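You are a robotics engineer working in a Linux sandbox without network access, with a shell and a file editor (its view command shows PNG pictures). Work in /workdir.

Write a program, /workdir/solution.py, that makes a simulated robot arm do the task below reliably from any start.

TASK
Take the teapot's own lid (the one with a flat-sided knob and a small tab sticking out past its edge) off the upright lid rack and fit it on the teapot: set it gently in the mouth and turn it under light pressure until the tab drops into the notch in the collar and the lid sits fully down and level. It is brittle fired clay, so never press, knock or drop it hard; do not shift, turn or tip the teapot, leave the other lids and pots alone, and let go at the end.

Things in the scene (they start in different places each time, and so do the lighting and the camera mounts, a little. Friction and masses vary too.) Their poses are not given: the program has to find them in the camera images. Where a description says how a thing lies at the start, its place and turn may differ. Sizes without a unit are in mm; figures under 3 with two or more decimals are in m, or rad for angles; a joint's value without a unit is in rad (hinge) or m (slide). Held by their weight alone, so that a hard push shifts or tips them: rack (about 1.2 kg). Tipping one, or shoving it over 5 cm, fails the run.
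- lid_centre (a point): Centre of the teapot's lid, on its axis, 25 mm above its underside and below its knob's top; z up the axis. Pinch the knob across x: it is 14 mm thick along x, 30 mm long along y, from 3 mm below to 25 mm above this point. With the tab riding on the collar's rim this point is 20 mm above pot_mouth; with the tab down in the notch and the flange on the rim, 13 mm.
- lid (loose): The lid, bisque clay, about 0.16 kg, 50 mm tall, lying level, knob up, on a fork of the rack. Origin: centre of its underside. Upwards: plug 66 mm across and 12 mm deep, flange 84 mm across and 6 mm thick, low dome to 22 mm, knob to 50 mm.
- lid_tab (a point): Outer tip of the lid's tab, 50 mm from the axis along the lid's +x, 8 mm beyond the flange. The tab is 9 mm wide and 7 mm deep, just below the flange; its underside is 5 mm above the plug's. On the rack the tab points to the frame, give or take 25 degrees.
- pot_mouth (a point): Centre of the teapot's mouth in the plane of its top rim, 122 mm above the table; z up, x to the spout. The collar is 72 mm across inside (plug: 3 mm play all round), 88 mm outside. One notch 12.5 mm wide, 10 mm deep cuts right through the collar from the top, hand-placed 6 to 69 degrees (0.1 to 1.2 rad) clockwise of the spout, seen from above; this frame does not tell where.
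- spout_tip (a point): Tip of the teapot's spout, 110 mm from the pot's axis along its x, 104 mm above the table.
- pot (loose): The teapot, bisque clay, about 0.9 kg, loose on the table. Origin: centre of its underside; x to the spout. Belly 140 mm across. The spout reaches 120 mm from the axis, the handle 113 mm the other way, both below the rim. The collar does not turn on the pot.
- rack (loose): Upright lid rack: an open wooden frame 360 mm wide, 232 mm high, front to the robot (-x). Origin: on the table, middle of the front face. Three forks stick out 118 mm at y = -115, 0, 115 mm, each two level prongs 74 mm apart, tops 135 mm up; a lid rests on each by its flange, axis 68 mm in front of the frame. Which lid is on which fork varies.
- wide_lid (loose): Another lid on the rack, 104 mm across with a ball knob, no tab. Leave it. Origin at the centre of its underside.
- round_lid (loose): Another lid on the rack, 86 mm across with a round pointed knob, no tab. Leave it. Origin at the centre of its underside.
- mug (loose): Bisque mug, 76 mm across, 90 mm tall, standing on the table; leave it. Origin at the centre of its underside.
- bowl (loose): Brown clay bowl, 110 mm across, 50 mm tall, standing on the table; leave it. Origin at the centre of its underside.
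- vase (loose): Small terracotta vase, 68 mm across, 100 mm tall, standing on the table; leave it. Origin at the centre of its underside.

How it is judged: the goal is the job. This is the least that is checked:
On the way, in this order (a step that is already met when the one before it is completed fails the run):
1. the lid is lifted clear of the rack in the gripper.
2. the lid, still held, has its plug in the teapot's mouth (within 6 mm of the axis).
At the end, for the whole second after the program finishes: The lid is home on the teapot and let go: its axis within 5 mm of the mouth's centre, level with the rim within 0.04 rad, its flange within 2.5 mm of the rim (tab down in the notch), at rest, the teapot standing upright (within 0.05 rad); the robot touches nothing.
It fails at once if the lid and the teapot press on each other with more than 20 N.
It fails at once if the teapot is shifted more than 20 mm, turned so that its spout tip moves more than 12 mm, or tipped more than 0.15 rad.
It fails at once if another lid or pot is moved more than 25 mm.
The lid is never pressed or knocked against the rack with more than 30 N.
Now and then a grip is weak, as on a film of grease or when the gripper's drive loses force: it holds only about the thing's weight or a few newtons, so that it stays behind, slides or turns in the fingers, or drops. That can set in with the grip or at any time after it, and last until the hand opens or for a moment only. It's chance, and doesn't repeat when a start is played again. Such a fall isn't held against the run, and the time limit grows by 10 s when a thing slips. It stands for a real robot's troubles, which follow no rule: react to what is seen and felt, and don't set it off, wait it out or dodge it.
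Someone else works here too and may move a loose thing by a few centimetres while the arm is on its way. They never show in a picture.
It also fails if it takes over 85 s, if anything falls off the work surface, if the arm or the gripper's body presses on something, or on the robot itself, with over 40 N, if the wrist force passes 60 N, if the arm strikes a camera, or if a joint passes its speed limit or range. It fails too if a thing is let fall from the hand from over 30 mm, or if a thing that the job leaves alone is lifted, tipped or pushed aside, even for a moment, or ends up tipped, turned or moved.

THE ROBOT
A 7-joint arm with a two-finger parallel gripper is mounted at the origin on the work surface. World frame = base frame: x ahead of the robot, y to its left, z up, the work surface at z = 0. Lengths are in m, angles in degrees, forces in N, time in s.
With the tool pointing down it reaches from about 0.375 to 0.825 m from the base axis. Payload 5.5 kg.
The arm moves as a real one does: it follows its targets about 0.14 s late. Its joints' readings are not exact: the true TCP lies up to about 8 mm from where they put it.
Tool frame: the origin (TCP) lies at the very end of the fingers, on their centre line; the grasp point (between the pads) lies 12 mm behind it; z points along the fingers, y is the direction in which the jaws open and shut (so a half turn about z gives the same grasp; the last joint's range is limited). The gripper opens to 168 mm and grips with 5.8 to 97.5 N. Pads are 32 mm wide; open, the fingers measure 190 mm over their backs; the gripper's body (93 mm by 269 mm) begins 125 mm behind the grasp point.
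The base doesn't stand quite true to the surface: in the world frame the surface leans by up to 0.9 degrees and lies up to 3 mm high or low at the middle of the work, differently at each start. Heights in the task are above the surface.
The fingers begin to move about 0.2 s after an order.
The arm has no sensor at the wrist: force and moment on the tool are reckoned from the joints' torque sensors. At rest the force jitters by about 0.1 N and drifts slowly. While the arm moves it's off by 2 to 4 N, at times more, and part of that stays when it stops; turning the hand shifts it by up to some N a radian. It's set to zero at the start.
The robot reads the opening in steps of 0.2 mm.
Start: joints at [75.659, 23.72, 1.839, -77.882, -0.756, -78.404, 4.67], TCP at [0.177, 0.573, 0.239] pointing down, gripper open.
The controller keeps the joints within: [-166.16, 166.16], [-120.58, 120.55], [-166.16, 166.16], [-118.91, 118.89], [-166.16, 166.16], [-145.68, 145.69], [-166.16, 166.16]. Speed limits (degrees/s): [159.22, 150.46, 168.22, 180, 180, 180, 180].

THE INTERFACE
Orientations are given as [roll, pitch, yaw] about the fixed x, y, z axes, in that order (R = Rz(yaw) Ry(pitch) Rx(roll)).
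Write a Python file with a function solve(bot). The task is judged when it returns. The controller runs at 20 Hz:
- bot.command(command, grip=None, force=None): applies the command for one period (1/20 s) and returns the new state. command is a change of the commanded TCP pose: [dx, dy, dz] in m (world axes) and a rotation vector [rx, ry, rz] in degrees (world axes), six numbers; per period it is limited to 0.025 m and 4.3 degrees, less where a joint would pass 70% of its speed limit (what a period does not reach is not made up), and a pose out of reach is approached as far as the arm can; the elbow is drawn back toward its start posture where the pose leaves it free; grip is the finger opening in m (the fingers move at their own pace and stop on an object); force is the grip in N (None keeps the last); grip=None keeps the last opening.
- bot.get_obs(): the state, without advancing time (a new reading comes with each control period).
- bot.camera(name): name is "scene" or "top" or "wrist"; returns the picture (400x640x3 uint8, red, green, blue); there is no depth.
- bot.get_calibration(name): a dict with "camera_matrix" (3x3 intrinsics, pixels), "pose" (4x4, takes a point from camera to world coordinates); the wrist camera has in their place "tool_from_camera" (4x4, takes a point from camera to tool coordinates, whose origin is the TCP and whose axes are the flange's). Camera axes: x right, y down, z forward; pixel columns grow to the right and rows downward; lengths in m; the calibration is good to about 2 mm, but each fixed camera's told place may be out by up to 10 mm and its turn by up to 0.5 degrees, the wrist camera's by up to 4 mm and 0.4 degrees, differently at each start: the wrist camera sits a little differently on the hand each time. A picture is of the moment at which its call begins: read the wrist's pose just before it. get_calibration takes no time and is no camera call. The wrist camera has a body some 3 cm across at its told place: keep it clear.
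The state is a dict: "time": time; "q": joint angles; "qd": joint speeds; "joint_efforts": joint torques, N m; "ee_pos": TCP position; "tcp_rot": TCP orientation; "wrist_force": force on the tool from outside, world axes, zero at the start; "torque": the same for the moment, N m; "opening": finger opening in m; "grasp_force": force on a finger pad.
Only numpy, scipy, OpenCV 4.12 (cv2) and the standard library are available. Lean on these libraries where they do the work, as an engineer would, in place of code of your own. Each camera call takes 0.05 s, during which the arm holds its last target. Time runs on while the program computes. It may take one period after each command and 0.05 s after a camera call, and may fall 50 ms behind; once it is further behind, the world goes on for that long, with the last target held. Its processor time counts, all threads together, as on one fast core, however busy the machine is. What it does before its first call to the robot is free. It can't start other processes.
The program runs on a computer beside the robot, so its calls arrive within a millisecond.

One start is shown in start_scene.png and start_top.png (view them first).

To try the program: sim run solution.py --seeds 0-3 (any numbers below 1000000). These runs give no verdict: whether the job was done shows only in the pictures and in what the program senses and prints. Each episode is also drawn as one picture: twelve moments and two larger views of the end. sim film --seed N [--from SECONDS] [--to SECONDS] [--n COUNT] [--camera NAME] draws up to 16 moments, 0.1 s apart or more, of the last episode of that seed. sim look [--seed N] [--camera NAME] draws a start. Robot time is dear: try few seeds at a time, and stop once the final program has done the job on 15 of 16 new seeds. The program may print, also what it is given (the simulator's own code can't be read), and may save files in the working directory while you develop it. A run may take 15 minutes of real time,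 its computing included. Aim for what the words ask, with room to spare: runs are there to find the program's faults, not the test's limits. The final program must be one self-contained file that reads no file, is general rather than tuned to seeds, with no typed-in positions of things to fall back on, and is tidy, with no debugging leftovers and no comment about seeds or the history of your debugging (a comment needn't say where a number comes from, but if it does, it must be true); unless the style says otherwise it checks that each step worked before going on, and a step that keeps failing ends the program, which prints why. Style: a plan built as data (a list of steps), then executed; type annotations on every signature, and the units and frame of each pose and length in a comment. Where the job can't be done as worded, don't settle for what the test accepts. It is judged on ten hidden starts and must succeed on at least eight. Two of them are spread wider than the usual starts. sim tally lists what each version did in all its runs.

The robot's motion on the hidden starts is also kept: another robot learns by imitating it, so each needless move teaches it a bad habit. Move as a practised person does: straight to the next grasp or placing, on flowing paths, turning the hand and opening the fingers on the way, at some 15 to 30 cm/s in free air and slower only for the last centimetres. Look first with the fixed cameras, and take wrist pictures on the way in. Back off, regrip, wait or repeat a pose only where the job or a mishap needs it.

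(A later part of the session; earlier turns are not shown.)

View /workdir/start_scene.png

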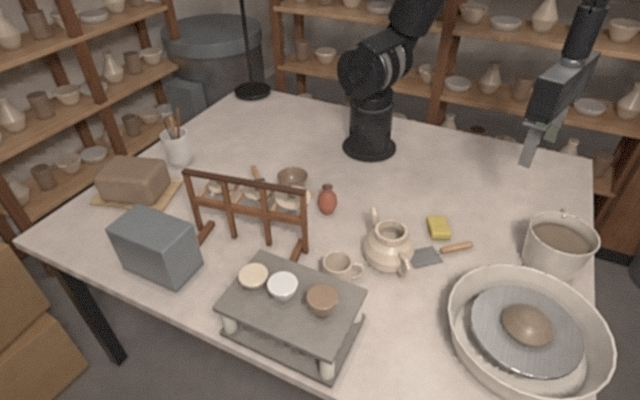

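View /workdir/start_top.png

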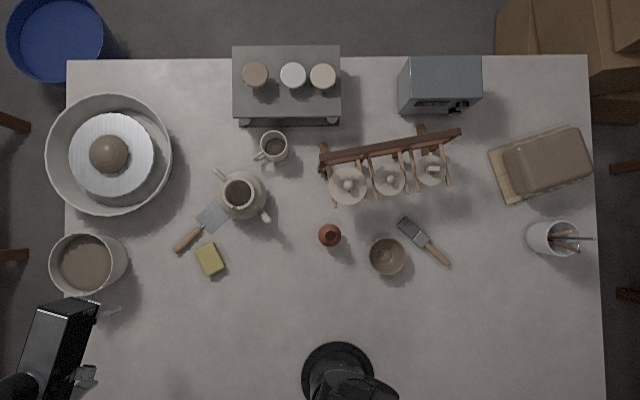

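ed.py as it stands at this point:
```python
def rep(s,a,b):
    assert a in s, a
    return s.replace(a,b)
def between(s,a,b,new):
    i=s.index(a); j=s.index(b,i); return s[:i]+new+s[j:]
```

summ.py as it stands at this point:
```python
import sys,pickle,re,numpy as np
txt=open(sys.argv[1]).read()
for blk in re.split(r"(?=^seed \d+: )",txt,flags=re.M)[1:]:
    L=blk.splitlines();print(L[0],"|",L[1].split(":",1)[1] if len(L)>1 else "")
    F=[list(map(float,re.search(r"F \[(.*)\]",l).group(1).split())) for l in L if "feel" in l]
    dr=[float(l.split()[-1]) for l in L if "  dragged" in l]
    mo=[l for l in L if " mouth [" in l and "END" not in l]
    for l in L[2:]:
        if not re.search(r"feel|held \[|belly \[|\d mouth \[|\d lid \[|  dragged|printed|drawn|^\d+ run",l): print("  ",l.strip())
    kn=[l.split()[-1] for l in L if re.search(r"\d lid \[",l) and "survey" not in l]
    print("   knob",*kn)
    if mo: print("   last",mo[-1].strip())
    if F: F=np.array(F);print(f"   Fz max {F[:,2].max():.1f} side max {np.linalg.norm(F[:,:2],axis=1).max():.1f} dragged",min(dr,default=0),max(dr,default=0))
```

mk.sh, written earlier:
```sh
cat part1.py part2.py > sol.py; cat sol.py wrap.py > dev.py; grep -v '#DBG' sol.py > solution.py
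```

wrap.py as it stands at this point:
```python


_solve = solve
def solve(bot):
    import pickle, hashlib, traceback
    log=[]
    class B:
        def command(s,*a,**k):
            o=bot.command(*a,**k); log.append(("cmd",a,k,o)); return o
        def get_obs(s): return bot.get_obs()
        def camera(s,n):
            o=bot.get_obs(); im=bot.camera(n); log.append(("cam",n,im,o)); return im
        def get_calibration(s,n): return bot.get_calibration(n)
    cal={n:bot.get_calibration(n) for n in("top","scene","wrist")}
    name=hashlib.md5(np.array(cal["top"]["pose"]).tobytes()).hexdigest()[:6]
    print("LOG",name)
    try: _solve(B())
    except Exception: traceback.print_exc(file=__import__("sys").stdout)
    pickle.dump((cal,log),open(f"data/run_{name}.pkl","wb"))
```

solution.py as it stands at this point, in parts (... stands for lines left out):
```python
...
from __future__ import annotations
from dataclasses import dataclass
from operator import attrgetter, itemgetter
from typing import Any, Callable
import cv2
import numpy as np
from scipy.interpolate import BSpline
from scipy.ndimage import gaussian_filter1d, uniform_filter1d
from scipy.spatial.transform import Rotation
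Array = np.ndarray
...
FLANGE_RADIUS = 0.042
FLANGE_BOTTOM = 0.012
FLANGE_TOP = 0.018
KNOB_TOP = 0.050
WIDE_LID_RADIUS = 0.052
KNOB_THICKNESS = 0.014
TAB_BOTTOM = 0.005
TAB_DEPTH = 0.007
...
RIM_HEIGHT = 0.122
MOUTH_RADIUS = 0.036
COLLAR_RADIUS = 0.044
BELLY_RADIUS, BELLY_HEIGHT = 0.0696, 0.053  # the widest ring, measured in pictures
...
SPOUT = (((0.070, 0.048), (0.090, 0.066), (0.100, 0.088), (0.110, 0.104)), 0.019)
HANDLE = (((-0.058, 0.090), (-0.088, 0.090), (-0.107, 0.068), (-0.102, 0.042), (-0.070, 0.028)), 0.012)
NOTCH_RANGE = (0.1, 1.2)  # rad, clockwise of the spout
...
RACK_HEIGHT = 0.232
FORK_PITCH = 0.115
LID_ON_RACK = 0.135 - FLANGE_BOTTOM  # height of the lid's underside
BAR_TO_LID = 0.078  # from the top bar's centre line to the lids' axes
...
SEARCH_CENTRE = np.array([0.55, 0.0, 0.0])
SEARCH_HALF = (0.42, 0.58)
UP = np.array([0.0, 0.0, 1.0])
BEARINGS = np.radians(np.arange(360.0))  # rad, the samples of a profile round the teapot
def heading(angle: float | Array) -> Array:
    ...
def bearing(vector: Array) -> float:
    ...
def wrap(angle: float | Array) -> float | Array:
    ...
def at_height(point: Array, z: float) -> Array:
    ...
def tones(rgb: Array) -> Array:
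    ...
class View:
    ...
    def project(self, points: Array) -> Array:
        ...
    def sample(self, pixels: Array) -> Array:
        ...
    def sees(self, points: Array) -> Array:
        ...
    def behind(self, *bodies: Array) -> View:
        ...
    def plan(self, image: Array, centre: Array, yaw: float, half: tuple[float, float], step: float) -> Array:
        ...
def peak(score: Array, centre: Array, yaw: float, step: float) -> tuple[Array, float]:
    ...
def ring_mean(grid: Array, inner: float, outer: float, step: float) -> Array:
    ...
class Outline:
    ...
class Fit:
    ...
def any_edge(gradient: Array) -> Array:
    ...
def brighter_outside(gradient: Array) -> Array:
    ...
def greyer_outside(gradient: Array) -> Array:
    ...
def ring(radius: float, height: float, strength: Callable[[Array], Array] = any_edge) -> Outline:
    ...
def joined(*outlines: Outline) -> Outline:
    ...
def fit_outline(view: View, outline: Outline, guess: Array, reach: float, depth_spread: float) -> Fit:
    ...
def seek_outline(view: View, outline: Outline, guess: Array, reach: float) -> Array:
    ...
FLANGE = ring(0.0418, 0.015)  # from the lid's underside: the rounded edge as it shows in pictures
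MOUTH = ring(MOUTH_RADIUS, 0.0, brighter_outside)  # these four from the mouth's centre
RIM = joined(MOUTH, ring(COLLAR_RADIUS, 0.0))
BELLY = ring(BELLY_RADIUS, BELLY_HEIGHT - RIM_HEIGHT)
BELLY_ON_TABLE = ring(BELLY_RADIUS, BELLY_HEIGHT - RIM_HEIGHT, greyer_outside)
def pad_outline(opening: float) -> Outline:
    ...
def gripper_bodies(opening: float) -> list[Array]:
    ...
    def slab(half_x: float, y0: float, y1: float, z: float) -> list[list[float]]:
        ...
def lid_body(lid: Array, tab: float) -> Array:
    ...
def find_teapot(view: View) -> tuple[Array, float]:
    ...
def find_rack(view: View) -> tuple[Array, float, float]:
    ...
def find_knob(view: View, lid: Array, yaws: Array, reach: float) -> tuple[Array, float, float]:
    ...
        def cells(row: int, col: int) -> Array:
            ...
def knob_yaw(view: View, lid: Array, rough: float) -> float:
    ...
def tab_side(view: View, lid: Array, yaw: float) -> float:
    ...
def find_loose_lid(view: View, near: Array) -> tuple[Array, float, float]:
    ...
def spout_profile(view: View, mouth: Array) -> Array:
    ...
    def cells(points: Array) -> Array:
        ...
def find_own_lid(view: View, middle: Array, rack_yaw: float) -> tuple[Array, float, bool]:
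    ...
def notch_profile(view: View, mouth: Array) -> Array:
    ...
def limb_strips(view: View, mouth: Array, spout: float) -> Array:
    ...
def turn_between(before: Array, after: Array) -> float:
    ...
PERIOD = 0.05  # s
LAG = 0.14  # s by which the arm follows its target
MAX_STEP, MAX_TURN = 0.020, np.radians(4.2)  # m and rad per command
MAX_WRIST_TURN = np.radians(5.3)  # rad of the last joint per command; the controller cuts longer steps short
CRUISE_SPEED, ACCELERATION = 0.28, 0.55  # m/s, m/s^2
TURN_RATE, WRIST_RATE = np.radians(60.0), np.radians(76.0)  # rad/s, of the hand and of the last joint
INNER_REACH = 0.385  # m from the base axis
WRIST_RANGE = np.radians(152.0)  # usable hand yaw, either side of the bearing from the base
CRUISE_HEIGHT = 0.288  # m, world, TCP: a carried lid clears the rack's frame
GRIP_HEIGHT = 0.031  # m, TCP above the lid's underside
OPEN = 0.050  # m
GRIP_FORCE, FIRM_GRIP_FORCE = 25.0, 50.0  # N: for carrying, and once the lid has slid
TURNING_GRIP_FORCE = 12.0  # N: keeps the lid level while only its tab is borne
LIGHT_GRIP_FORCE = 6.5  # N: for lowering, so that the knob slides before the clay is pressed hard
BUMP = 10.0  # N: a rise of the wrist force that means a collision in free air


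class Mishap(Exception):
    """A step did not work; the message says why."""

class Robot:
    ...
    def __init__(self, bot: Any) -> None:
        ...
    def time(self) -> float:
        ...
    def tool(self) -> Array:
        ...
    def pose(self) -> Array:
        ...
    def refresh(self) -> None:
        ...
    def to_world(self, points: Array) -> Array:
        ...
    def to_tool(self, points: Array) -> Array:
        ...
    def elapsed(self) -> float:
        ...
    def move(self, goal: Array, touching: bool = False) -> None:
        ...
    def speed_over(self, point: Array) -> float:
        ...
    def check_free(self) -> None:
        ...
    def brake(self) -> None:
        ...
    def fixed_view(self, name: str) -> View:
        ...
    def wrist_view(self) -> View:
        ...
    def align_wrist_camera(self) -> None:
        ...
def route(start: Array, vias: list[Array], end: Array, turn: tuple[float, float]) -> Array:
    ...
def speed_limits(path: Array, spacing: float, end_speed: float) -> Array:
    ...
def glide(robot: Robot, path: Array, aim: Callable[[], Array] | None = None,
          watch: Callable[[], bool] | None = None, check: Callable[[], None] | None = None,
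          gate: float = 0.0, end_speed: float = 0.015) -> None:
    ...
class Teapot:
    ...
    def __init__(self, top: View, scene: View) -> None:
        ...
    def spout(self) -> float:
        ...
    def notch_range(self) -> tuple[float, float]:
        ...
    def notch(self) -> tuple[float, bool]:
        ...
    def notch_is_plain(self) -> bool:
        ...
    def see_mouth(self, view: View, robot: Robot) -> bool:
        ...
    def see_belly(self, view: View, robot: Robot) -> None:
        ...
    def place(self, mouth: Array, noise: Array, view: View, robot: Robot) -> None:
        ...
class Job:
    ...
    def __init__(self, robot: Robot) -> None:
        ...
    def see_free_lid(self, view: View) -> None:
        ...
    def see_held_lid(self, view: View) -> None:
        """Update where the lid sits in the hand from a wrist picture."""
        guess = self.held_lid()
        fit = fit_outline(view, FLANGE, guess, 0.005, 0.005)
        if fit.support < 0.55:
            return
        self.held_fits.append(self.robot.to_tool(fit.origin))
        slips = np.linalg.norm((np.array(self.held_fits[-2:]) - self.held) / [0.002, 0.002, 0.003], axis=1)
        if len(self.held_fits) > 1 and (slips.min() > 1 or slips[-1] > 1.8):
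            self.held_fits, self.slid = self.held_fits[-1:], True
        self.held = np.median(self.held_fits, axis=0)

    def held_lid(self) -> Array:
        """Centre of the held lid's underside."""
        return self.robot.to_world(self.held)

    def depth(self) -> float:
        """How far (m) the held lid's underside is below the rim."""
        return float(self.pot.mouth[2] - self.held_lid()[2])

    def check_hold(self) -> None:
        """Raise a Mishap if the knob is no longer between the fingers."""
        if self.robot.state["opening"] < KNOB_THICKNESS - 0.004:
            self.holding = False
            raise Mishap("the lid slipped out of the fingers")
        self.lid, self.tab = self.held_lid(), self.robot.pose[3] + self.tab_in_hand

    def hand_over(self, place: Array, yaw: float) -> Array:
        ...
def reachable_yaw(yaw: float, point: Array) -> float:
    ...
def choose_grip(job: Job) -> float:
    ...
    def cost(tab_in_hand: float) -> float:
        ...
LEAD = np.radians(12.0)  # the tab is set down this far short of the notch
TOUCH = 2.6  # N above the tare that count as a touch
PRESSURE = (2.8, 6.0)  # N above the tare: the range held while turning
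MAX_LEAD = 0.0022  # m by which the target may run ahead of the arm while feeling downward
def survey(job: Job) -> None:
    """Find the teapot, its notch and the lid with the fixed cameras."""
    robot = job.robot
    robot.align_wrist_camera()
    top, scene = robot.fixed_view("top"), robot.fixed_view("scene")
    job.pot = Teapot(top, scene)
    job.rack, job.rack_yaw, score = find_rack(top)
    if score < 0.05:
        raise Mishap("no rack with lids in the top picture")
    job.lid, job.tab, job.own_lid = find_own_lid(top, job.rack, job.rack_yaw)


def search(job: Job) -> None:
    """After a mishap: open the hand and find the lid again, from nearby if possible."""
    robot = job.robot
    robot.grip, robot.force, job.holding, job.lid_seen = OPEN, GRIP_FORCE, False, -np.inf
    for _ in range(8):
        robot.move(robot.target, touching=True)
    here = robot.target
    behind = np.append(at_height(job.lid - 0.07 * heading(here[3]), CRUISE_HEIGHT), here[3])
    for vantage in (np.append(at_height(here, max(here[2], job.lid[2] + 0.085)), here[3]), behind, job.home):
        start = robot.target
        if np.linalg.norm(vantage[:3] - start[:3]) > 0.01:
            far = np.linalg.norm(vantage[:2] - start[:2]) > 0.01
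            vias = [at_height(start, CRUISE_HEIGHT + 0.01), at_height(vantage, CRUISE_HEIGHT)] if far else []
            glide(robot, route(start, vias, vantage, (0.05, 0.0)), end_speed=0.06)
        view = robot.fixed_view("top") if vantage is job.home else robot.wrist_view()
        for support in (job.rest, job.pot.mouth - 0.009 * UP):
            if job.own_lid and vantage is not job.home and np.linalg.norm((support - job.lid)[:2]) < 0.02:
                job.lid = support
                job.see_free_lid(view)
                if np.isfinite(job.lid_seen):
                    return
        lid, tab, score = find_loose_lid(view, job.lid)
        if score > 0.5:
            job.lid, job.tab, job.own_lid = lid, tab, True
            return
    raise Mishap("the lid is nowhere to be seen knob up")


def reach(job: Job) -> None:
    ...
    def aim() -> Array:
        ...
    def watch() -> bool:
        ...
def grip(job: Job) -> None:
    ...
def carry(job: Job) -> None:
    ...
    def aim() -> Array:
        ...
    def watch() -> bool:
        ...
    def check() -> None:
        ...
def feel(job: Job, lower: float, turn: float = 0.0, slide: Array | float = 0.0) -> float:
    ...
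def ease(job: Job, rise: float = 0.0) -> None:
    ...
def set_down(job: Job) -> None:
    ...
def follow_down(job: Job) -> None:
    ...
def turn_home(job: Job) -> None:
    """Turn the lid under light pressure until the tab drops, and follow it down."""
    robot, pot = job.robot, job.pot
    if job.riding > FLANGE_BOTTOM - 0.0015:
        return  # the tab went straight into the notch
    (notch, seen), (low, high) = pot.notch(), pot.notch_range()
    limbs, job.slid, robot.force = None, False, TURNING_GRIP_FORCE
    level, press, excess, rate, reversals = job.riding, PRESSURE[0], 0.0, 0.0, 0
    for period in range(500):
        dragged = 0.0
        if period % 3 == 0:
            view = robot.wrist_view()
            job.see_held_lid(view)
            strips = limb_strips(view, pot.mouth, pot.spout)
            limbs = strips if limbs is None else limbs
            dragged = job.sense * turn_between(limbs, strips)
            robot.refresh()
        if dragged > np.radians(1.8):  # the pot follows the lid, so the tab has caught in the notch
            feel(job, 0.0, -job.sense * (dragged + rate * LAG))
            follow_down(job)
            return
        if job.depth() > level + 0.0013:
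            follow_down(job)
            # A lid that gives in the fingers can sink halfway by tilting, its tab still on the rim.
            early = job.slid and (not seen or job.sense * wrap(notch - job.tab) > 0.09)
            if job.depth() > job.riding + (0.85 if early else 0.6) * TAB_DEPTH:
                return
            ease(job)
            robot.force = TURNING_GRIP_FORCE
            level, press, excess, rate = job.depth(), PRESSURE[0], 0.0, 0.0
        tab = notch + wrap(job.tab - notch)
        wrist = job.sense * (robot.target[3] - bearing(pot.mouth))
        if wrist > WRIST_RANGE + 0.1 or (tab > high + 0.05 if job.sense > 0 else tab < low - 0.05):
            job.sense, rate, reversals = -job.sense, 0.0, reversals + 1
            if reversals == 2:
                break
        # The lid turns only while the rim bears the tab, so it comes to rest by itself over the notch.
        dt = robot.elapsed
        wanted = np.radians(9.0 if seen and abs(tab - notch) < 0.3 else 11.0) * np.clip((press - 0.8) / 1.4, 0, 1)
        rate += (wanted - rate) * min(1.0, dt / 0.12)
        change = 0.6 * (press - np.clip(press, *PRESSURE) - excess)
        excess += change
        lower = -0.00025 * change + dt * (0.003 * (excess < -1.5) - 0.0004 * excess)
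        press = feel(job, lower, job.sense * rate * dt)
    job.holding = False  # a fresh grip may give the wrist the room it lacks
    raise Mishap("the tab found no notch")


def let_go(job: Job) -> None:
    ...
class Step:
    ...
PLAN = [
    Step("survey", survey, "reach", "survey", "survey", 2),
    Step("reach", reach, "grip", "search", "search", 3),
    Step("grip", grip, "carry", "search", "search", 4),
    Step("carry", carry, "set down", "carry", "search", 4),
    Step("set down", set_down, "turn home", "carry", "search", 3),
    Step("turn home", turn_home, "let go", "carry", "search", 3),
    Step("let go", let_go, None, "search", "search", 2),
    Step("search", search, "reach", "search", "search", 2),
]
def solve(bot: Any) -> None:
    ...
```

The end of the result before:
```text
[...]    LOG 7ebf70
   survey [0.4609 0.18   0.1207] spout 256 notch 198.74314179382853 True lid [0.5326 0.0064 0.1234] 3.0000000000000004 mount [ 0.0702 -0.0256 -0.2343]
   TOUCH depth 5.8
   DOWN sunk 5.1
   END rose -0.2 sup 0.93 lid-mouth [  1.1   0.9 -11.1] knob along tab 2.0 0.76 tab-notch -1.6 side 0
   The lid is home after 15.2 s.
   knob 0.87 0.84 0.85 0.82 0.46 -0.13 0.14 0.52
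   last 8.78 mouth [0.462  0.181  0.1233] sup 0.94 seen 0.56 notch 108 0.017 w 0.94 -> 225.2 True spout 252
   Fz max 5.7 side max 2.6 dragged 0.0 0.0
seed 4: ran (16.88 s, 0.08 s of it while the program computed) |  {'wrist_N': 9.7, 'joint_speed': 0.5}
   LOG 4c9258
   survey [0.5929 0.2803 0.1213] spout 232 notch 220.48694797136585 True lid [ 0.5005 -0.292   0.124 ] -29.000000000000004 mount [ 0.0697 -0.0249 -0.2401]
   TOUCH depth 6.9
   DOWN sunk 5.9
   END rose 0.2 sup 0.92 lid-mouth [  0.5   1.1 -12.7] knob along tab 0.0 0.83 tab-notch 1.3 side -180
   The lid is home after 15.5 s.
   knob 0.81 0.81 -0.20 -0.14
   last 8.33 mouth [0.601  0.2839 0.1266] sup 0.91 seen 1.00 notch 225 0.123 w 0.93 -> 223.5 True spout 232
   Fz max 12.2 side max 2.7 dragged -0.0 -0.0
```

```bash
cd /workdir && awk '/^seed 15/,/^seed 18/' out.txt | tail -n +2 | grep -n "" | sed -n '20,175p' | cut -d: -f2- | cut -c1-130
```

```bash
cd /workdir && awk '/^seed 18/,/^seed 4/' out.txt | grep -E "mouth \[|belly|MOVED" | cut -c1-150;  awk '/^seed 4/,0' out.txt | grep -E "feel|DOWN" | tail -60
```

```text
    6.97 held [ 0.4 -0.1 29.9] sup 0.95 open 0.0139 F 25.0
    7.17 held [ 0.4 -0.  29.3] sup 0.93 open 0.0139 F 25.0
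    7.37 held [-0.   0.  29.1] sup 0.86 open 0.0139 F 25.0
    7.57 held [-0.3  0.2 29.9] sup 0.93 open 0.0139 F 25.0
    7.77 held [ 0.1  0.  29.5] sup 0.97 open 0.0139 F 25.0
    7.97 held [ 0.3 -0.1 29.8] sup 0.88 open 0.0139 F 25.0
    8.17 held [ 0.5 -0.1 29.7] sup 0.97 open 0.0139 F 25.0
    8.17 mouth [0.5566 0.2993 0.1216] sup 0.70 seen 1.00 notch 205 0.159 w 0.26 -> 204.3 True spout 240
    8.37 held [ 0.4 -0.1 29.9] sup 0.98 open 0.0139 F 25.0
    8.37 mouth [0.557  0.3001 0.1207] sup 0.63 seen 0.88 notch 27 0.017 w 0.34 -> 204.3 True spout 240
    8.57 held [ 0.4 -0.1 29.3] sup 1.00 open 0.0139 F 25.0
    8.57 mouth [0.557  0.3015 0.1206] sup 0.78 seen 0.70 notch 62 0.020 w 0.45 -> 204.3 True spout 240
    8.77 held [ 0.4 -0.  29.4] sup 0.88 open 0.0139 F 25.0
    8.97 held [-0.1  0.4 30.8] sup 0.91 open 0.0139 F 25.0
    8.97    belly [-2.3  0.9 -0.6] sup 0.80 seen 0.51 doubt [2.2 2.2 3.8]
    9.17 held [ 0.1  0.4 30.4] sup 0.93 open 0.0139 F 25.0
    9.17    belly [-1.6 -0.   0.9] sup 0.90 seen 0.53 doubt [2.1 2.1 3.4]
    9.37 held [ 0.2  0.3 30.7] sup 1.00 open 0.0139 F 25.0
    9.37    belly [-1.7 -2.8  0.3] sup 0.98 seen 0.57 doubt [1.8 1.8 2.9]
    9.57 held [ 0.2  0.2 30.7] sup 0.92 open 0.0139 F 25.0
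    9.57    belly [-1.1 -2.   1.9] sup 0.96 seen 0.59 doubt [1.6 1.6 2.6]
    9.77 held [ 0.5  0.1 30.7] sup 0.91 open 0.0139 F 6.5
    9.77    belly [-0.7 -1.7  2. ] sup 0.93 seen 0.61 doubt [1.4 1.4 2.2]
    9.97 held [ 0.3  0.1 31.1] sup 1.00 open 0.0139 F 6.5
    9.97    belly [-0.3 -1.2  1.5] sup 0.91 seen 0.62 doubt [1.1 1.1 1.7]
    10.17 held [ 0.2  0.1 31.2] sup 0.98 open 0.0139 F 6.5
    10.17    belly [-0.1 -0.5  1.9] sup 0.89 seen 0.63 doubt [0.8 0.8 1.4]
    10.32 held [ 0.3  0.1 30.8] sup 0.98 open 0.0139 F 6.5
    10.32    belly [-0.1 -0.3  1.7] sup 0.88 seen 0.63 doubt [0.7 0.7 1.2]
      feel 10.42 tgt 0.92 d -3.98 off [-0.1  0.5] tab 12.0 F [ 0.4 -0.3 -2.3]
      feel 10.47 tgt 0.99 d -3.47 off [-0.1  0.4] tab 12.0 F [ 0.7 -0.6 -1.6]
      feel 10.52 tgt 1.19 d -2.89 off [-0.   0.3] tab 12.0 F [-0.3 -1.1 -1.5]
      feel 10.57 tgt 1.41 d -2.32 off [-0.1  0.2] tab 12.0 F [ 0.5 -0.4 -1.7]
      feel 10.62 tgt 1.43 d -1.95 off [-0.2  0.3] tab 12.0 F [ 0.9 -1.3 -1.7]
    10.62 held [ 0.3  0.1 30.9] sup 0.98 open 0.0139 F 6.5
    10.62    belly [ 0.1 -0.2  0.1] sup 0.89 seen 0.63 doubt [0.6 0.6 1. ]
      feel 10.72 tgt 0.84 d -1.81 off [-0.2  0.6] tab 12.0 F [ 0.9 -1.2 -1.8]
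      feel 10.77 tgt 0.38 d -1.92 off [-0.1  0.7] tab 12.0 F [ 0.4 -1.1 -1.3]
      feel 10.82 tgt 0.04 d -1.91 off [0.2 0.7] tab 12.0 F [-0.5 -0.3 -1.3]
      feel 10.87 tgt -0.13 d -1.74 off [0.3 0.6] tab 12.0 F [-0.2 -0.7 -1.2]
      feel 10.92 tgt -0.18 d -1.44 off [0.3 0.6] tab 12.0 F [-0.9 -0.4 -0.6]
    10.92 held [ 0.3  0.1 31. ] sup 0.98 open 0.0139 F 6.5
    10.92    belly [-0.1 -0.2  0.5] sup 0.86 seen 0.64 doubt [0.6 0.6 0.9]
      feel 11.02 tgt -0.21 d -0.62 off [0.1 0.8] tab 12.0 F [-1.4 -0.9  0. ]
      feel 11.07 tgt -0.29 d -0.35 off [0.2 0.8] tab 12.0 F [-1.5 -1.   0. ]
      feel 11.12 tgt -0.31 d -0.02 off [0.3 0.7] tab 12.0 F [-0.4 -1.3  0.6]
      feel 11.17 tgt -0.28 d 0.37 off [0.3 0.6] tab 12.0 F [-0.7 -1.3  0.6]
      feel 11.22 tgt -0.22 d 0.77 off [0.3 0.6] tab 12.0 F [-0.2 -1.6  0.6]
      feel 11.27 tgt -0.19 d 1.16 off [0.2 0.6] tab 12.0 F [-0.6 -1.9  0.8]
      feel 11.32 tgt -0.16 d 1.52 off [0.2 0.7] tab 12.0 F [ 0.2 -1.8  0.8]
      feel 11.37 tgt -0.14 d 1.85 off [0.2 0.7] tab 12.0 F [-0.  -2.2  0.2]
      feel 11.42 tgt -0.11 d 2.17 off [0.2 0.7] tab 12.0 F [ 0.8 -1.8 -0.4]
      feel 11.47 tgt -0.07 d 2.47 off [0.2 0.7] tab 12.0 F [ 1.  -1.8  0.2]
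      feel 11.52 tgt -0.02 d 2.76 off [0.2 0.6] tab 12.0 F [ 1.  -1.2  0.3]
      feel 11.57 tgt 0.04 d 3.03 off [0.2 0.6] tab 12.0 F [ 0.5 -0.5 -0. ]
      feel 11.62 tgt 0.09 d 3.29 off [0.2 0.6] tab 12.0 F [ 0.4 -0.3  0.5]
      feel 11.67 tgt 0.12 d 3.52 off [0.2 0.6] tab 12.0 F [ 0.4 -0.1  0.4]
      feel 11.72 tgt 0.14 d 3.74 off [0.2 0.6] tab 12.0 F [ 0.5 -0.5 -0.2]
      feel 11.77 tgt 0.14 d 3.94 off [0.2 0.6] tab 12.0 F [ 1.  -0.2  0. ]
      feel 11.82 tgt 0.14 d 4.14 off [0.2 0.6] tab 12.0 F [ 1.3 -0.1 -0.2]
      feel 11.87 tgt 0.13 d 4.33 off [0.2 0.6] tab 12.0 F [ 0.7 -0.3  0.1]
      feel 11.92 tgt 0.13 d 4.53 off [0.2 0.6] tab 12.0 F [ 0.7 -0.1  0.2]
      feel 11.97 tgt 0.13 d 4.73 off [0.2 0.6] tab 12.0 F [0.2 0.  0.4]
      feel 12.02 tgt 0.11 d 4.90 off [0.2 0.6] tab 12.0 F [ 0.1 -0.1  2.4]
      feel 12.07 tgt 0.02 d 5.02 off [0.3 0.6] tab 12.0 F [-0.4  0.7  3.1]
    TOUCH depth 5.1
    12.12 held [ 0.3  0.3 30.5] sup 0.98 open 0.0141 F 6.5
      dragged -0.0
      feel 12.22 tgt 0.60 d 5.11 off [0.3 0.7] tab 12.0 F [-1.6 -0.6  5.5]
      feel 12.27 tgt 0.53 d 5.04 off [0.4 0.6] tab 11.8 F [-0.6 -1.3  3.6]
      feel 12.32 tgt 0.50 d 5.00 off [0.4 0.6] tab 11.5 F [ 0.5 -0.1  4.3]
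    12.32 held [ 0.3  0.2 30.5] sup 0.98 open 0.0139 F 12.0
      dragged -0.0
      feel 12.42 tgt 0.50 d 5.03 off [0.4 0.5] tab 10.8 F [0.4 1.6 4.2]
      feel 12.47 tgt 0.50 d 5.03 off [0.4 0.5] tab 10.4 F [0.7 0.2 3.7]
      feel 12.52 tgt 0.50 d 5.03 off [0.4 0.5] tab 9.9 F [ 0.  -0.4  3.3]
    12.52 held [ 0.4  0.1 30.6] sup 1.00 open 0.0139 F 12.0
      dragged -0.0
      feel 12.62 tgt 0.50 d 5.06 off [0.4 0.5] tab 9.1 F [ 0.2 -0.6  3.6]
      feel 12.67 tgt 0.50 d 5.06 off [0.4 0.5] tab 8.7 F [ 0.2 -0.8  2.9]
      feel 12.72 tgt 0.50 d 5.07 off [0.4 0.5] tab 8.2 F [ 0.5 -1.   1.5]
    12.72 held [ 0.4  0.2 30.4] sup 0.98 open 0.0139 F 12.0
      dragged -0.0
      feel 12.82 tgt 0.28 d 5.11 off [0.4 0.5] tab 7.3 F [1.  0.2 0.6]
      feel 12.87 tgt -0.15 d 5.07 off [0.5 0.3] tab 7.0 F [0.8 1.  1. ]
      feel 12.92 tgt -0.40 d 5.03 off [ 0.6 -0.1] tab 6.6 F [0.1 1.3 2.2]
    12.92 held [ 0.4  0.  30.6] sup 0.97 open 0.0139 F 12.0
      dragged -0.0
      feel 13.02 tgt -0.29 d 5.05 off [ 0.7 -0.2] tab 6.2 F [0.1 0.7 1.7]
      feel 13.07 tgt -0.32 d 5.05 off [ 0.7 -0.2] tab 5.9 F [0.4 1.5 2. ]
      feel 13.12 tgt -0.28 d 5.07 off [0.7 0. ] tab 5.5 F [-0.6  0.7  1.7]
    13.12 held [ 0.3  0.1 30.7] sup 1.00 open 0.0139 F 12.0
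      dragged -0.0
      feel 13.22 tgt -0.33 d 5.26 off [0.8 0.2] tab 4.8 F [ 0.4 -0.4  0.9]
      feel 13.27 tgt -0.65 d 5.26 off [0.8 0.2] tab 4.5 F [ 0.2 -1.  -0.6]
      feel 13.32 tgt -1.15 d 5.25 off [0.8 0.3] tab 4.2 F [-1.2 -1.8 -1.2]
    13.32 held [ 0.3  0.2 30.5] sup 0.98 open 0.0139 F 12.0
      dragged -0.0
      feel 13.42 tgt -1.38 d 5.82 off [0.7 0.3] tab 3.8 F [-1.   0.6  0.2]
      feel 13.47 tgt -1.04 d 6.24 off [0.7 0.2] tab 3.7 F [-0.8  1.3 -0.4]
      feel 13.52 tgt -0.81 d 6.73 off [0.6 0.2] tab 3.6 F [ 0.1  2.4 -0.7]
    13.52 held [ 0.4  0.1 30.3] sup 0.95 open 0.0139 F 12.0
      dragged -0.0
      feel 13.62 tgt -0.59 d 7.50 off [0.1 0.2] tab 3.5 F [-1.2  0.3 -0.3]
      feel 13.67 tgt -0.53 d 7.86 off [-0.3  0.7] tab 3.5 F [-1.8 -2.2  0. ]
      feel 13.72 tgt -0.44 d 8.25 off [-0.6  1.1] tab 3.6 F [-1.2 -2.6 -1. ]
      feel 13.77 tgt -0.16 d 8.68 off [-0.8  1.5] tab 3.6 F [-0.6 -2.5 -0.8]
      feel 13.82 tgt 0.12 d 9.10 off [-0.8  1.7] tab 3.7 F [ 0.6 -2.7 -0.6]
      feel 13.87 tgt 0.35 d 9.48 off [-0.8  1.7] tab 3.7 F [-0.7 -1.6 -1.4]
      feel 13.92 tgt 0.54 d 9.83 off [-0.6  1.6] tab 3.7 F [-0.9  0.1 -1.1]
      feel 13.97 tgt 0.70 d 10.13 off [-0.5  1.5] tab 3.6 F [-0.8  0.9 -1.4]
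      feel 14.02 tgt 0.80 d 10.38 off [-0.3  1.3] tab 3.6 F [-0.9  0.9  1.5]
      feel 14.07 tgt 0.88 d 10.61 off [-0.2  1.1] tab 3.6 F [-1.3  1.4  2.2]
      feel 14.12 tgt 0.97 d 10.86 off [-0.1  0.9] tab 3.6 F [-2.4  1.1  2.1]
      feel 14.17 tgt 1.10 d 11.13 off [-0.1  0.6] tab 3.6 F [-2.7  0.9  2.2]
      feel 14.22 tgt 1.23 d 11.42 off [-0.1  0.5] tab 3.6 F [-2.6  0.1  4. ]
    DOWN sunk 6.3
      feel 14.32 open 0.0142 d 11.59 F [-4.2 -0.5 11.1]
      feel 14.37 open 0.0142 d 11.38 F [-1.9 -0.2  1.5]
      feel 14.42 open 0.0141 d 11.09 F [-0.9  0.5  0.3]
      feel 14.47 open 0.0188 d 10.71 F [-0.2  0.5  0.5]
    END rose 2.1 sup 0.98 lid-mouth [ 0.7  1.9 -9.3] knob along tab -0.0 0.86 tab-notch 3.6 side 0
    The lid is home after 15.1 s.
seed 18: ran (16.52 s, 0.07 s of it while the program computed)
seed 15 drawn, picture: /workdir/pics/film_29_15.png
seed 18 drawn, picture: /workdir/pics/film_29_18.png
```

```text
    1.48 mouth [0.4575 0.1772 0.1204] sup 0.86 seen 0.57 notch 76 0.022 w 0.16 -> 196.9 True spout 252
    1.68 mouth [0.4584 0.1786 0.1213] sup 0.77 seen 1.00 notch 223 0.197 w 0.27 -> 225.1 True spout 252
    1.88 mouth [0.459  0.1802 0.1225] sup 0.78 seen 1.00 notch 224 0.146 w 0.44 -> 225.2 True spout 252
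    2.08 mouth [0.4597 0.1803 0.1225] sup 0.83 seen 1.00 notch 224 0.153 w 0.66 -> 225.1 True spout 252
    2.27 mouth [0.4604 0.18   0.1225] sup 0.87 seen 1.00 notch 224 0.127 w 0.87 -> 225.1 True spout 252
    2.48 mouth [0.4612 0.1803 0.123 ] sup 0.80 seen 1.00 notch 224 0.143 w 0.99 -> 224.8 True spout 252
    2.67 mouth [0.4619 0.1815 0.1221] sup 0.90 seen 1.00 notch 225 0.188 w 0.96 -> 225.1 True spout 252
    2.88 mouth [0.4627 0.1814 0.1239] sup 0.96 seen 0.83 notch 226 0.098 w 0.82 -> 225.3 True spout 252
    6.97 mouth [0.4615 0.1807 0.1254] sup 0.97 seen 0.73 notch 268 0.017 w 0.48 -> 225.3 True spout 252
    7.17 mouth [0.4612 0.1812 0.1234] sup 0.94 seen 1.00 notch 225 0.182 w 0.58 -> 225.3 True spout 252
    7.38 mouth [0.4613 0.181  0.1236] sup 0.91 seen 1.00 notch 224 0.242 w 0.68 -> 225.2 True spout 252
    7.58 mouth [0.4614 0.1808 0.124 ] sup 0.92 seen 1.00 notch 225 0.215 w 0.78 -> 225.2 True spout 252
    7.78 mouth [0.4616 0.1808 0.1244] sup 0.96 seen 1.00 notch 224 0.204 w 0.87 -> 225.1 True spout 252
    7.97 mouth [0.4616 0.1809 0.1243] sup 0.90 seen 1.00 notch 226 0.167 w 0.93 -> 225.3 True spout 252
    8.18 mouth [0.4616 0.1808 0.1245] sup 0.93 seen 0.93 notch 224 0.212 w 0.97 -> 225.2 True spout 252
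    8.38 mouth [0.4617 0.1808 0.1245] sup 0.96 seen 0.78 notch 109 0.021 w 0.98 -> 225.2 True spout 252
    8.57 mouth [0.4619 0.181  0.1244] sup 0.87 seen 0.67 notch 80 0.021 w 0.97 -> 225.2 True spout 252
    8.78 mouth [0.462  0.181  0.1233] sup 0.94 seen 0.56 notch 108 0.017 w 0.94 -> 225.2 True spout 252
    8.97    belly [1.9 1.  1.6] sup 0.94 seen 0.60 doubt [1.  1.  1.8]
    9.18    belly [1.6 0.7 0.1] sup 0.92 seen 0.56 doubt [1.  1.  1.8]
    9.38    belly [ 1.3 -0.   0.4] sup 0.94 seen 0.54 doubt [1.2 1.2 1.8]
    9.57    belly [0.9 0.  1.5] sup 0.92 seen 0.56 doubt [1.2 1.2 1.8]
    9.78    belly [ 0.5 -0.1  2. ] sup 0.87 seen 0.58 doubt [1.1 1.1 1.6]
    9.97    belly [0.3 0.  0.8] sup 0.91 seen 0.59 doubt [0.9 0.9 1.4]
    10.18    belly [-0.1 -0.1 -0. ] sup 0.86 seen 0.64 doubt [0.7 0.7 1.2]
    10.47    belly [0.1 0.1 0.6] sup 0.86 seen 0.66 doubt [0.6 0.6 1. ]
    END rose -0.2 sup 0.93 lid-mouth [  1.1   0.9 -11.1] knob along tab 2.0 0.76 tab-notch -1.6 side 0
      feel 11.43 tgt 1.18 d 5.32 off [0.2 0.2] tab 12.0 F [-0.5  0.8  0.5]
      feel 11.48 tgt 1.24 d 5.58 off [0.2 0.2] tab 12.0 F [-0.3  0.9  0.2]
      feel 11.53 tgt 1.30 d 5.84 off [0.2 0.2] tab 12.0 F [-0.2  0.4 -0. ]
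      feel 11.58 tgt 1.35 d 6.09 off [0.2 0.2] tab 12.0 F [-0.2  0.2 -0.3]
      feel 11.63 tgt 1.40 d 6.34 off [0.1 0.2] tab 12.0 F [ 0.7  0.5 -0.8]
      feel 11.68 tgt 1.45 d 6.59 off [0.1 0.2] tab 12.0 F [ 0.9  0.2 -0.9]
      feel 11.73 tgt 1.38 d 6.71 off [0.1 0.2] tab 12.0 F [ 1.5  0.  -0.1]
      feel 11.78 tgt 1.17 d 6.71 off [0.2 0.2] tab 12.0 F [ 1.3 -0.  -0. ]
      feel 11.83 tgt 0.91 d 6.65 off [0.3 0.2] tab 12.0 F [ 1.6 -0.2 -0.5]
      feel 11.88 tgt 0.67 d 6.61 off [0.4 0.3] tab 12.0 F [ 1.4 -0.3 -0.5]
      feel 11.93 tgt 0.49 d 6.63 off [0.4 0.3] tab 12.0 F [ 1.5 -0.4 -0.3]
      feel 11.98 tgt 0.35 d 6.69 off [0.4 0.3] tab 12.0 F [1.2 0.  0.7]
      feel 12.03 tgt 0.22 d 6.76 off [0.5 0.3] tab 12.0 F [ 1.  -0.1  2. ]
      feel 12.08 tgt 0.10 d 6.84 off [0.5 0.4] tab 12.0 F [ 1.  -0.1  2.8]
      feel 12.23 tgt 0.70 d 6.86 off [0.6 0.4] tab 12.0 F [0.3 0.1 3.8]
      feel 12.28 tgt 0.63 d 6.79 off [0.7 0.4] tab 11.8 F [ 2.  -1.8  3.2]
      feel 12.33 tgt 0.64 d 6.79 off [0.7 0.4] tab 11.5 F [ 1.9 -0.8  5. ]
      feel 12.43 tgt 0.64 d 6.72 off [0.7 0.4] tab 10.8 F [ 0.9 -0.6  4. ]
      feel 12.48 tgt 0.63 d 6.72 off [0.7 0.4] tab 10.4 F [ 1.1 -0.5  3.1]
      feel 12.53 tgt 0.61 d 6.69 off [0.8 0.2] tab 10.0 F [1.2 0.5 3.3]
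      feel 12.63 tgt 0.50 d 6.49 off [ 1. -1.] tab 9.0 F [0.5 0.7 2.8]
      feel 12.68 tgt 0.44 d 6.43 off [ 1.  -1.4] tab 8.6 F [ 0.8 -0.8  0.7]
      feel 12.73 tgt 0.04 d 6.36 off [ 0.8 -1.5] tab 8.0 F [ 0.7 -1.1 -0.5]
      feel 12.83 tgt -0.78 d 6.17 off [ 0.4 -1.1] tab 7.3 F [ 1.  -1.2 -1.3]
      feel 12.88 tgt -1.23 d 6.18 off [ 0.2 -0.8] tab 7.2 F [ 0.2 -0.1 -1.6]
      feel 12.93 tgt -1.39 d 6.38 off [ 0.  -0.6] tab 7.1 F [-1.  -0.9  1.1]
      feel 13.03 tgt -0.81 d 6.90 off [ 0.4 -0.4] tab 6.9 F [-0.9 -1.1  6.3]
      feel 13.08 tgt -0.11 d 7.19 off [ 0.5 -0.3] tab 6.8 F [-0.7 -0.5  7.5]
      feel 13.13 tgt 0.42 d 7.35 off [ 0.6 -0.2] tab 6.7 F [ 0.1 -0.3  7.6]
      feel 13.23 tgt 0.63 d 7.48 off [ 0.6 -0.3] tab 6.3 F [ 1.4 -0.9  8.4]
      feel 13.28 tgt 0.81 d 7.43 off [ 0.7 -0.2] tab 6.0 F [ 1.  -0.8  7.1]
      feel 13.33 tgt 0.60 d 7.31 off [ 0.8 -0. ] tab 5.6 F [ 0.6 -0.9  5.9]
      feel 13.43 tgt 0.21 d 7.00 off [1.  0.4] tab 4.9 F [-0.  -0.3  2.6]
      feel 13.48 tgt 0.17 d 7.06 off [1.  0.5] tab 4.4 F [ 1.  -1.2  3.1]
      feel 13.53 tgt 0.30 d 7.21 off [0.9 0.5] tab 3.9 F [ 0.5 -1.2  2.3]
      feel 13.63 tgt 0.78 d 7.67 off [0.6 0.5] tab 3.0 F [ 0.4  0.9 -0.6]
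      feel 13.68 tgt 0.39 d 7.93 off [0.4 0.5] tab 2.6 F [ 0.6  1.  -0.4]
      feel 13.73 tgt 0.25 d 8.16 off [0.2 0.4] tab 2.2 F [ 1.5 -0.1 -0.8]
      feel 13.83 tgt -0.01 d 8.57 off [0.1 0.2] tab 1.6 F [ 1.8 -0.4 -0.8]
      feel 13.88 tgt -0.22 d 8.67 off [0.1 0.2] tab 1.5 F [ 0.9 -0.2 -1. ]
      feel 13.93 tgt -0.47 d 8.71 off [0.3 0.3] tab 1.4 F [ 1.3 -0.5 -0.9]
      feel 13.98 tgt -0.76 d 8.72 off [0.8 0.6] tab 1.3 F [ 1.3 -0.6 -1. ]
      feel 14.03 tgt -1.07 d 8.72 off [1.2 0.8] tab 1.3 F [ 1.  -1.3  0.5]
      feel 14.08 tgt -1.37 d 8.72 off [1.5 1. ] tab 1.3 F [ 1.  -1.4  0.3]
      feel 14.18 tgt -1.43 d 9.19 off [1.3 1.5] tab 1.3 F [ 1.3 -0.8 -0.8]
      feel 14.23 tgt -1.19 d 9.73 off [0.8 1.8] tab 1.3 F [ 1.1 -0.9 -0.5]
      feel 14.28 tgt -0.94 d 10.28 off [0.6 1.8] tab 1.4 F [ 1.7 -1.5 -1.1]
      feel 14.33 tgt -0.58 d 10.78 off [0.5 1.7] tab 1.4 F [ 1.6 -1.3 -0.5]
      feel 14.38 tgt -0.29 d 11.22 off [0.4 1.5] tab 1.4 F [ 1.2 -0.5  0.1]
      feel 14.43 tgt -0.07 d 11.59 off [0.4 1.3] tab 1.4 F [ 1.7 -0.4 -0.6]
      feel 14.48 tgt 0.11 d 11.92 off [0.3 1. ] tab 1.3 F [ 1.8  0.5 -0.8]
      feel 14.53 tgt 0.24 d 12.20 off [0.3 0.8] tab 1.3 F [0.8 0.4 0.1]
      feel 14.58 tgt 0.34 d 12.45 off [0.3 0.7] tab 1.3 F [ 1.  -0.3  0.4]
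      feel 14.63 tgt 0.41 d 12.67 off [0.4 0.5] tab 1.3 F [1.1 0.1 0.6]
      feel 14.68 tgt 0.43 d 12.85 off [0.4 0.4] tab 1.3 F [0.5 0.3 3.5]
    DOWN sunk 5.9
      feel 14.78 open 0.0139 d 12.97 F [-0.7 -0.5  8.3]
      feel 14.83 open 0.0139 d 12.99 F [-1.2 -0.6 10.8]
      feel 14.88 open 0.0139 d 13.01 F [-1.3 -0.5 12.2]
      feel 14.93 open 0.0187 d 13.09 F [ 1.6 -0.6  2.5]
```

```bash
cd /workdir && cat > e2.py <<'E'
from ed import *
s=open("part2.py").read()
s=rep(s,"LIGHT_GRIP_FORCE = 6.5","LIGHT_GRIP_FORCE = 6.0")
s=rep(s,'''        guess = self.held_lid()
        fit = fit_outline(view, FLANGE, guess, 0.005, 0.005)
''','''        fit = fit_outline(view, FLANGE, self.held_lid(), 0.005, 0.005)
        if fit.support < 0.7:  # it may have slid far down the fingers
            lower = fit_outline(view, FLANGE, self.held_lid() - 0.010 * UP, 0.010, 0.005)
            fit = max(fit, lower, key=attrgetter("support"))
''')
s=rep(s,'''    def check_hold(self)''','''    def turning_grip(self) -> float:
        """The grip (N) for turning: the less of the knob the pads hold, the firmer it has to be."""
        return TURNING_GRIP_FORCE * float(np.clip((KNOB_TOP - GRIP_HEIGHT) / max(KNOB_TOP - self.held[2], 1e-3), 1, 2.5))

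    def check_hold(self)''')
s=rep(s,"None, False, TURNING_GRIP_FORCE","None, False, job.turning_grip()")
s=rep(s,"robot.force = TURNING_GRIP_FORCE","robot.force = job.turning_grip()")
s=rep(s,'''    robot = job.robot
    job.tab_in_hand = choose_grip(job)
''','''    robot = job.robot
    ahead, aside = (job.lid - job.rack) @ heading(job.rack_yaw + np.array([0, np.pi / 2])).T
    if job.lid[2] < LID_ON_RACK / 2 and -0.07 < ahead < 0.13 and abs(aside) < 0.2:
        raise Mishap("the lid lies under the rack's forks, out of the hand's reach")
    job.tab_in_hand = choose_grip(job)
''')
open("part2.py","w").write(s)
w=open("wrap.py").read()
w=rep(w,'''            o=bot.command(*a,**k);''','''            f=FAULT.get(name); o=bot.get_obs()
            if f and o["opening"]<0.016 and o["grasp_force"]>4 and "z" not in st: st.update(z=o["ee_pos"][2],t=o["time"],p=np.array(o["ee_pos"]))
            if f and "z" in st and "t0" not in st and f[0](o,st): st["t0"]=o["time"]; print("FAULT",o["time"],o["ee_pos"])
            if "t0" in st and o["time"]<st["t0"]+f[1]: k=dict(k,grip=0.017)
            o=bot.command(*a,**k);''')
w=rep(w,"    log=[]\n",'''    log=[]; st={}
    FAULT=FAULTS
''')
w="\n\nFAULTS={}\n"+w
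open("wrap.py","w").write(w)
E
python3 e2.py && sh mk.sh && cat dev.py > devf.py && cat >> devf.py <<'E'
FAULTS={"2a1738":(lambda o,s:True,1.0),
"7ebf70":(lambda o,s:o["ee_pos"][2]>s["z"]+0.008,0.4),
"4c9258":(lambda o,s:o["ee_pos"][1]>-0.12,0.4),
"d5c557":(lambda o,s:o["ee_pos"][1]>0.2 and o["ee_pos"][2]<0.19,0.4)}
E
tail -5 devf.py > faults.txt; sim run devf.py --seeds 14,18,4,15 > out.txt; python3 summ.py out.txt
```

```text
seed 14: ran (22.94 s, 0.64 s of it while the program computed) |  {'wrist_N': 6.32, 'joint_speed': 0.3}
   LOG 2a1738
   survey [0.5966 0.1582 0.1208] spout 140 notch 105.74336443544986 True lid [ 0.5117 -0.2767  0.1226] 23.0 mount [ 0.0697 -0.0257 -0.2367]
   FAULT 5.35 [ 0.51829726 -0.28236563  0.15927302]
   5.65 SLID
   6.9 s, carry: the lid slipped out of the fingers
   7.90 search [ 0.5209 -0.2802  0.1301] tab 22 score 0.78
   TOUCH depth 6.1
   DOWN sunk 6.6
   END rose -1.6 sup 0.98 lid-mouth [  1.    0.7 -14.3] knob along tab 2.0 -0.09 tab-notch 4.3 side 0
   The lid is home after 21.6 s.
   knob 0.88 0.92 0.93 0.78 0.56 0.70 0.79 0.83 0.83 0.80 0.86 0.91 0.94 0.96 0.63 0.66 0.65 0.80
   last 13.69 mouth [0.6034 0.1553 0.1245] sup 0.93 seen 0.66 notch 106 0.352 w 0.88 -> 105.5 True spout 140
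   Fz max 7.4 side max 3.1 dragged 0.0 0.5
seed 18: ran (20.95 s) |  {'wrist_N': 7.54, 'joint_speed': 0.39}
   LOG 7ebf70
   survey [0.4609 0.18   0.1207] spout 256 notch 198.74314179382853 True lid [0.5326 0.0064 0.1234] 3.0000000000000004 mount [ 0.0702 -0.0256 -0.2343]
   FAULT 5.35 [0.53153651 0.00560796 0.1748155 ]
   5.70 SLID
   5.90 SLID
   6.2 s, carry: the lid slipped out of the fingers
   9.7 s, carry: the hand ran into something
   TOUCH depth 5.9
   DOWN sunk 5.5
   END rose 0.1 sup 0.88 lid-mouth [  1.9   1.  -11.4] knob along tab 2.0 0.81 tab-notch -1.8 side 0
   The lid is home after 19.6 s.
   knob 0.87 0.85 0.85 0.80 0.47 -0.15 0.12 0.51 0.86 0.82 0.81 0.85 0.82 0.30 -0.12 0.04 0.52
   last 13.00 mouth [0.4617 0.1809 0.1247] sup 0.96 seen 0.58 notch 109 0.022 w 0.95 -> 225.3 True spout 252
   Fz max 5.3 side max 2.6 dragged 0.0 0.0
seed 4: ran (24.64 s, 3.59 s of it while the program computed) |  {'wrist_N': 3.88, 'joint_speed': 0.5}
   LOG 4c9258
   survey [0.5929 0.2803 0.1213] spout 232 notch 220.48694797136585 True lid [ 0.5005 -0.292   0.124 ] -29.000000000000004 mount [ 0.0697 -0.0249 -0.2401]
   FAULT 6.9667 [ 0.51169208 -0.1185187   0.29397068]
   8.0 s, carry: the lid slipped out of the fingers
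   8.97 search [0.6092 0.3053 0.0007] tab -106 score 0.17
   10.71 search [0.618  0.3121 0.0503] tab -118 score 0.08
   13.77 search [ 0.3737 -0.126   0.0568] tab 82 score 0.14
   13.8 s, search: the lid is nowhere to be seen knob up
   15.78 search [0.4825 0.0721 0.2602] tab -14 score 0.00
   19.21 search [0.4825 0.0721 0.2602] tab -166 score 0.00
   22.61 search [ 0.3736 -0.1254  0.0554] tab 75 score 0.18
   22.6 s, search: the lid is nowhere to be seen knob up
   Giving up: 'search' failed 2 times.
   knob 0.82 0.81 -0.22 -0.11 0.14
   last 7.52 mouth [0.6019 0.2833 0.1283] sup 0.97 seen 1.00 notch 224 0.261 w 0.33 -> 222.5 True spout 232
seed 15: ran (17.67 s, 0.07 s of it while the program computed) |  {'wrist_N': 8.5, 'joint_speed': 0.49}
   LOG d5c557
   survey [0.5496 0.2933 0.1213] spout 240 notch 204.67510063040575 True lid [ 0.5435 -0.3377  0.1232] -14.0 mount [ 0.0703 -0.0211 -0.2344]
   FAULT 9.6667 [0.55486568 0.2992523  0.18617484]
   10.17 SLID
   10.52 SLID
   TOUCH depth 5.3
   DOWN sunk 2.4
   DRAGGED sunk 3.6
   END rose 0.2 sup 0.97 lid-mouth [-1.7  0.  -8.7] knob along tab 0.0 0.84 tab-notch -6.0 side 0
   The lid is home after 16.3 s.
   knob 0.70 0.52 0.18 0.42 0.43 0.42
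   last 8.57 mouth [0.5551 0.3004 0.119 ] sup 0.77 seen 0.69 notch 66 0.004 w 0.46 -> 204.3 True spout 240
   Fz max 9.4 side max 3.0 dragged -0.0 3.0
```

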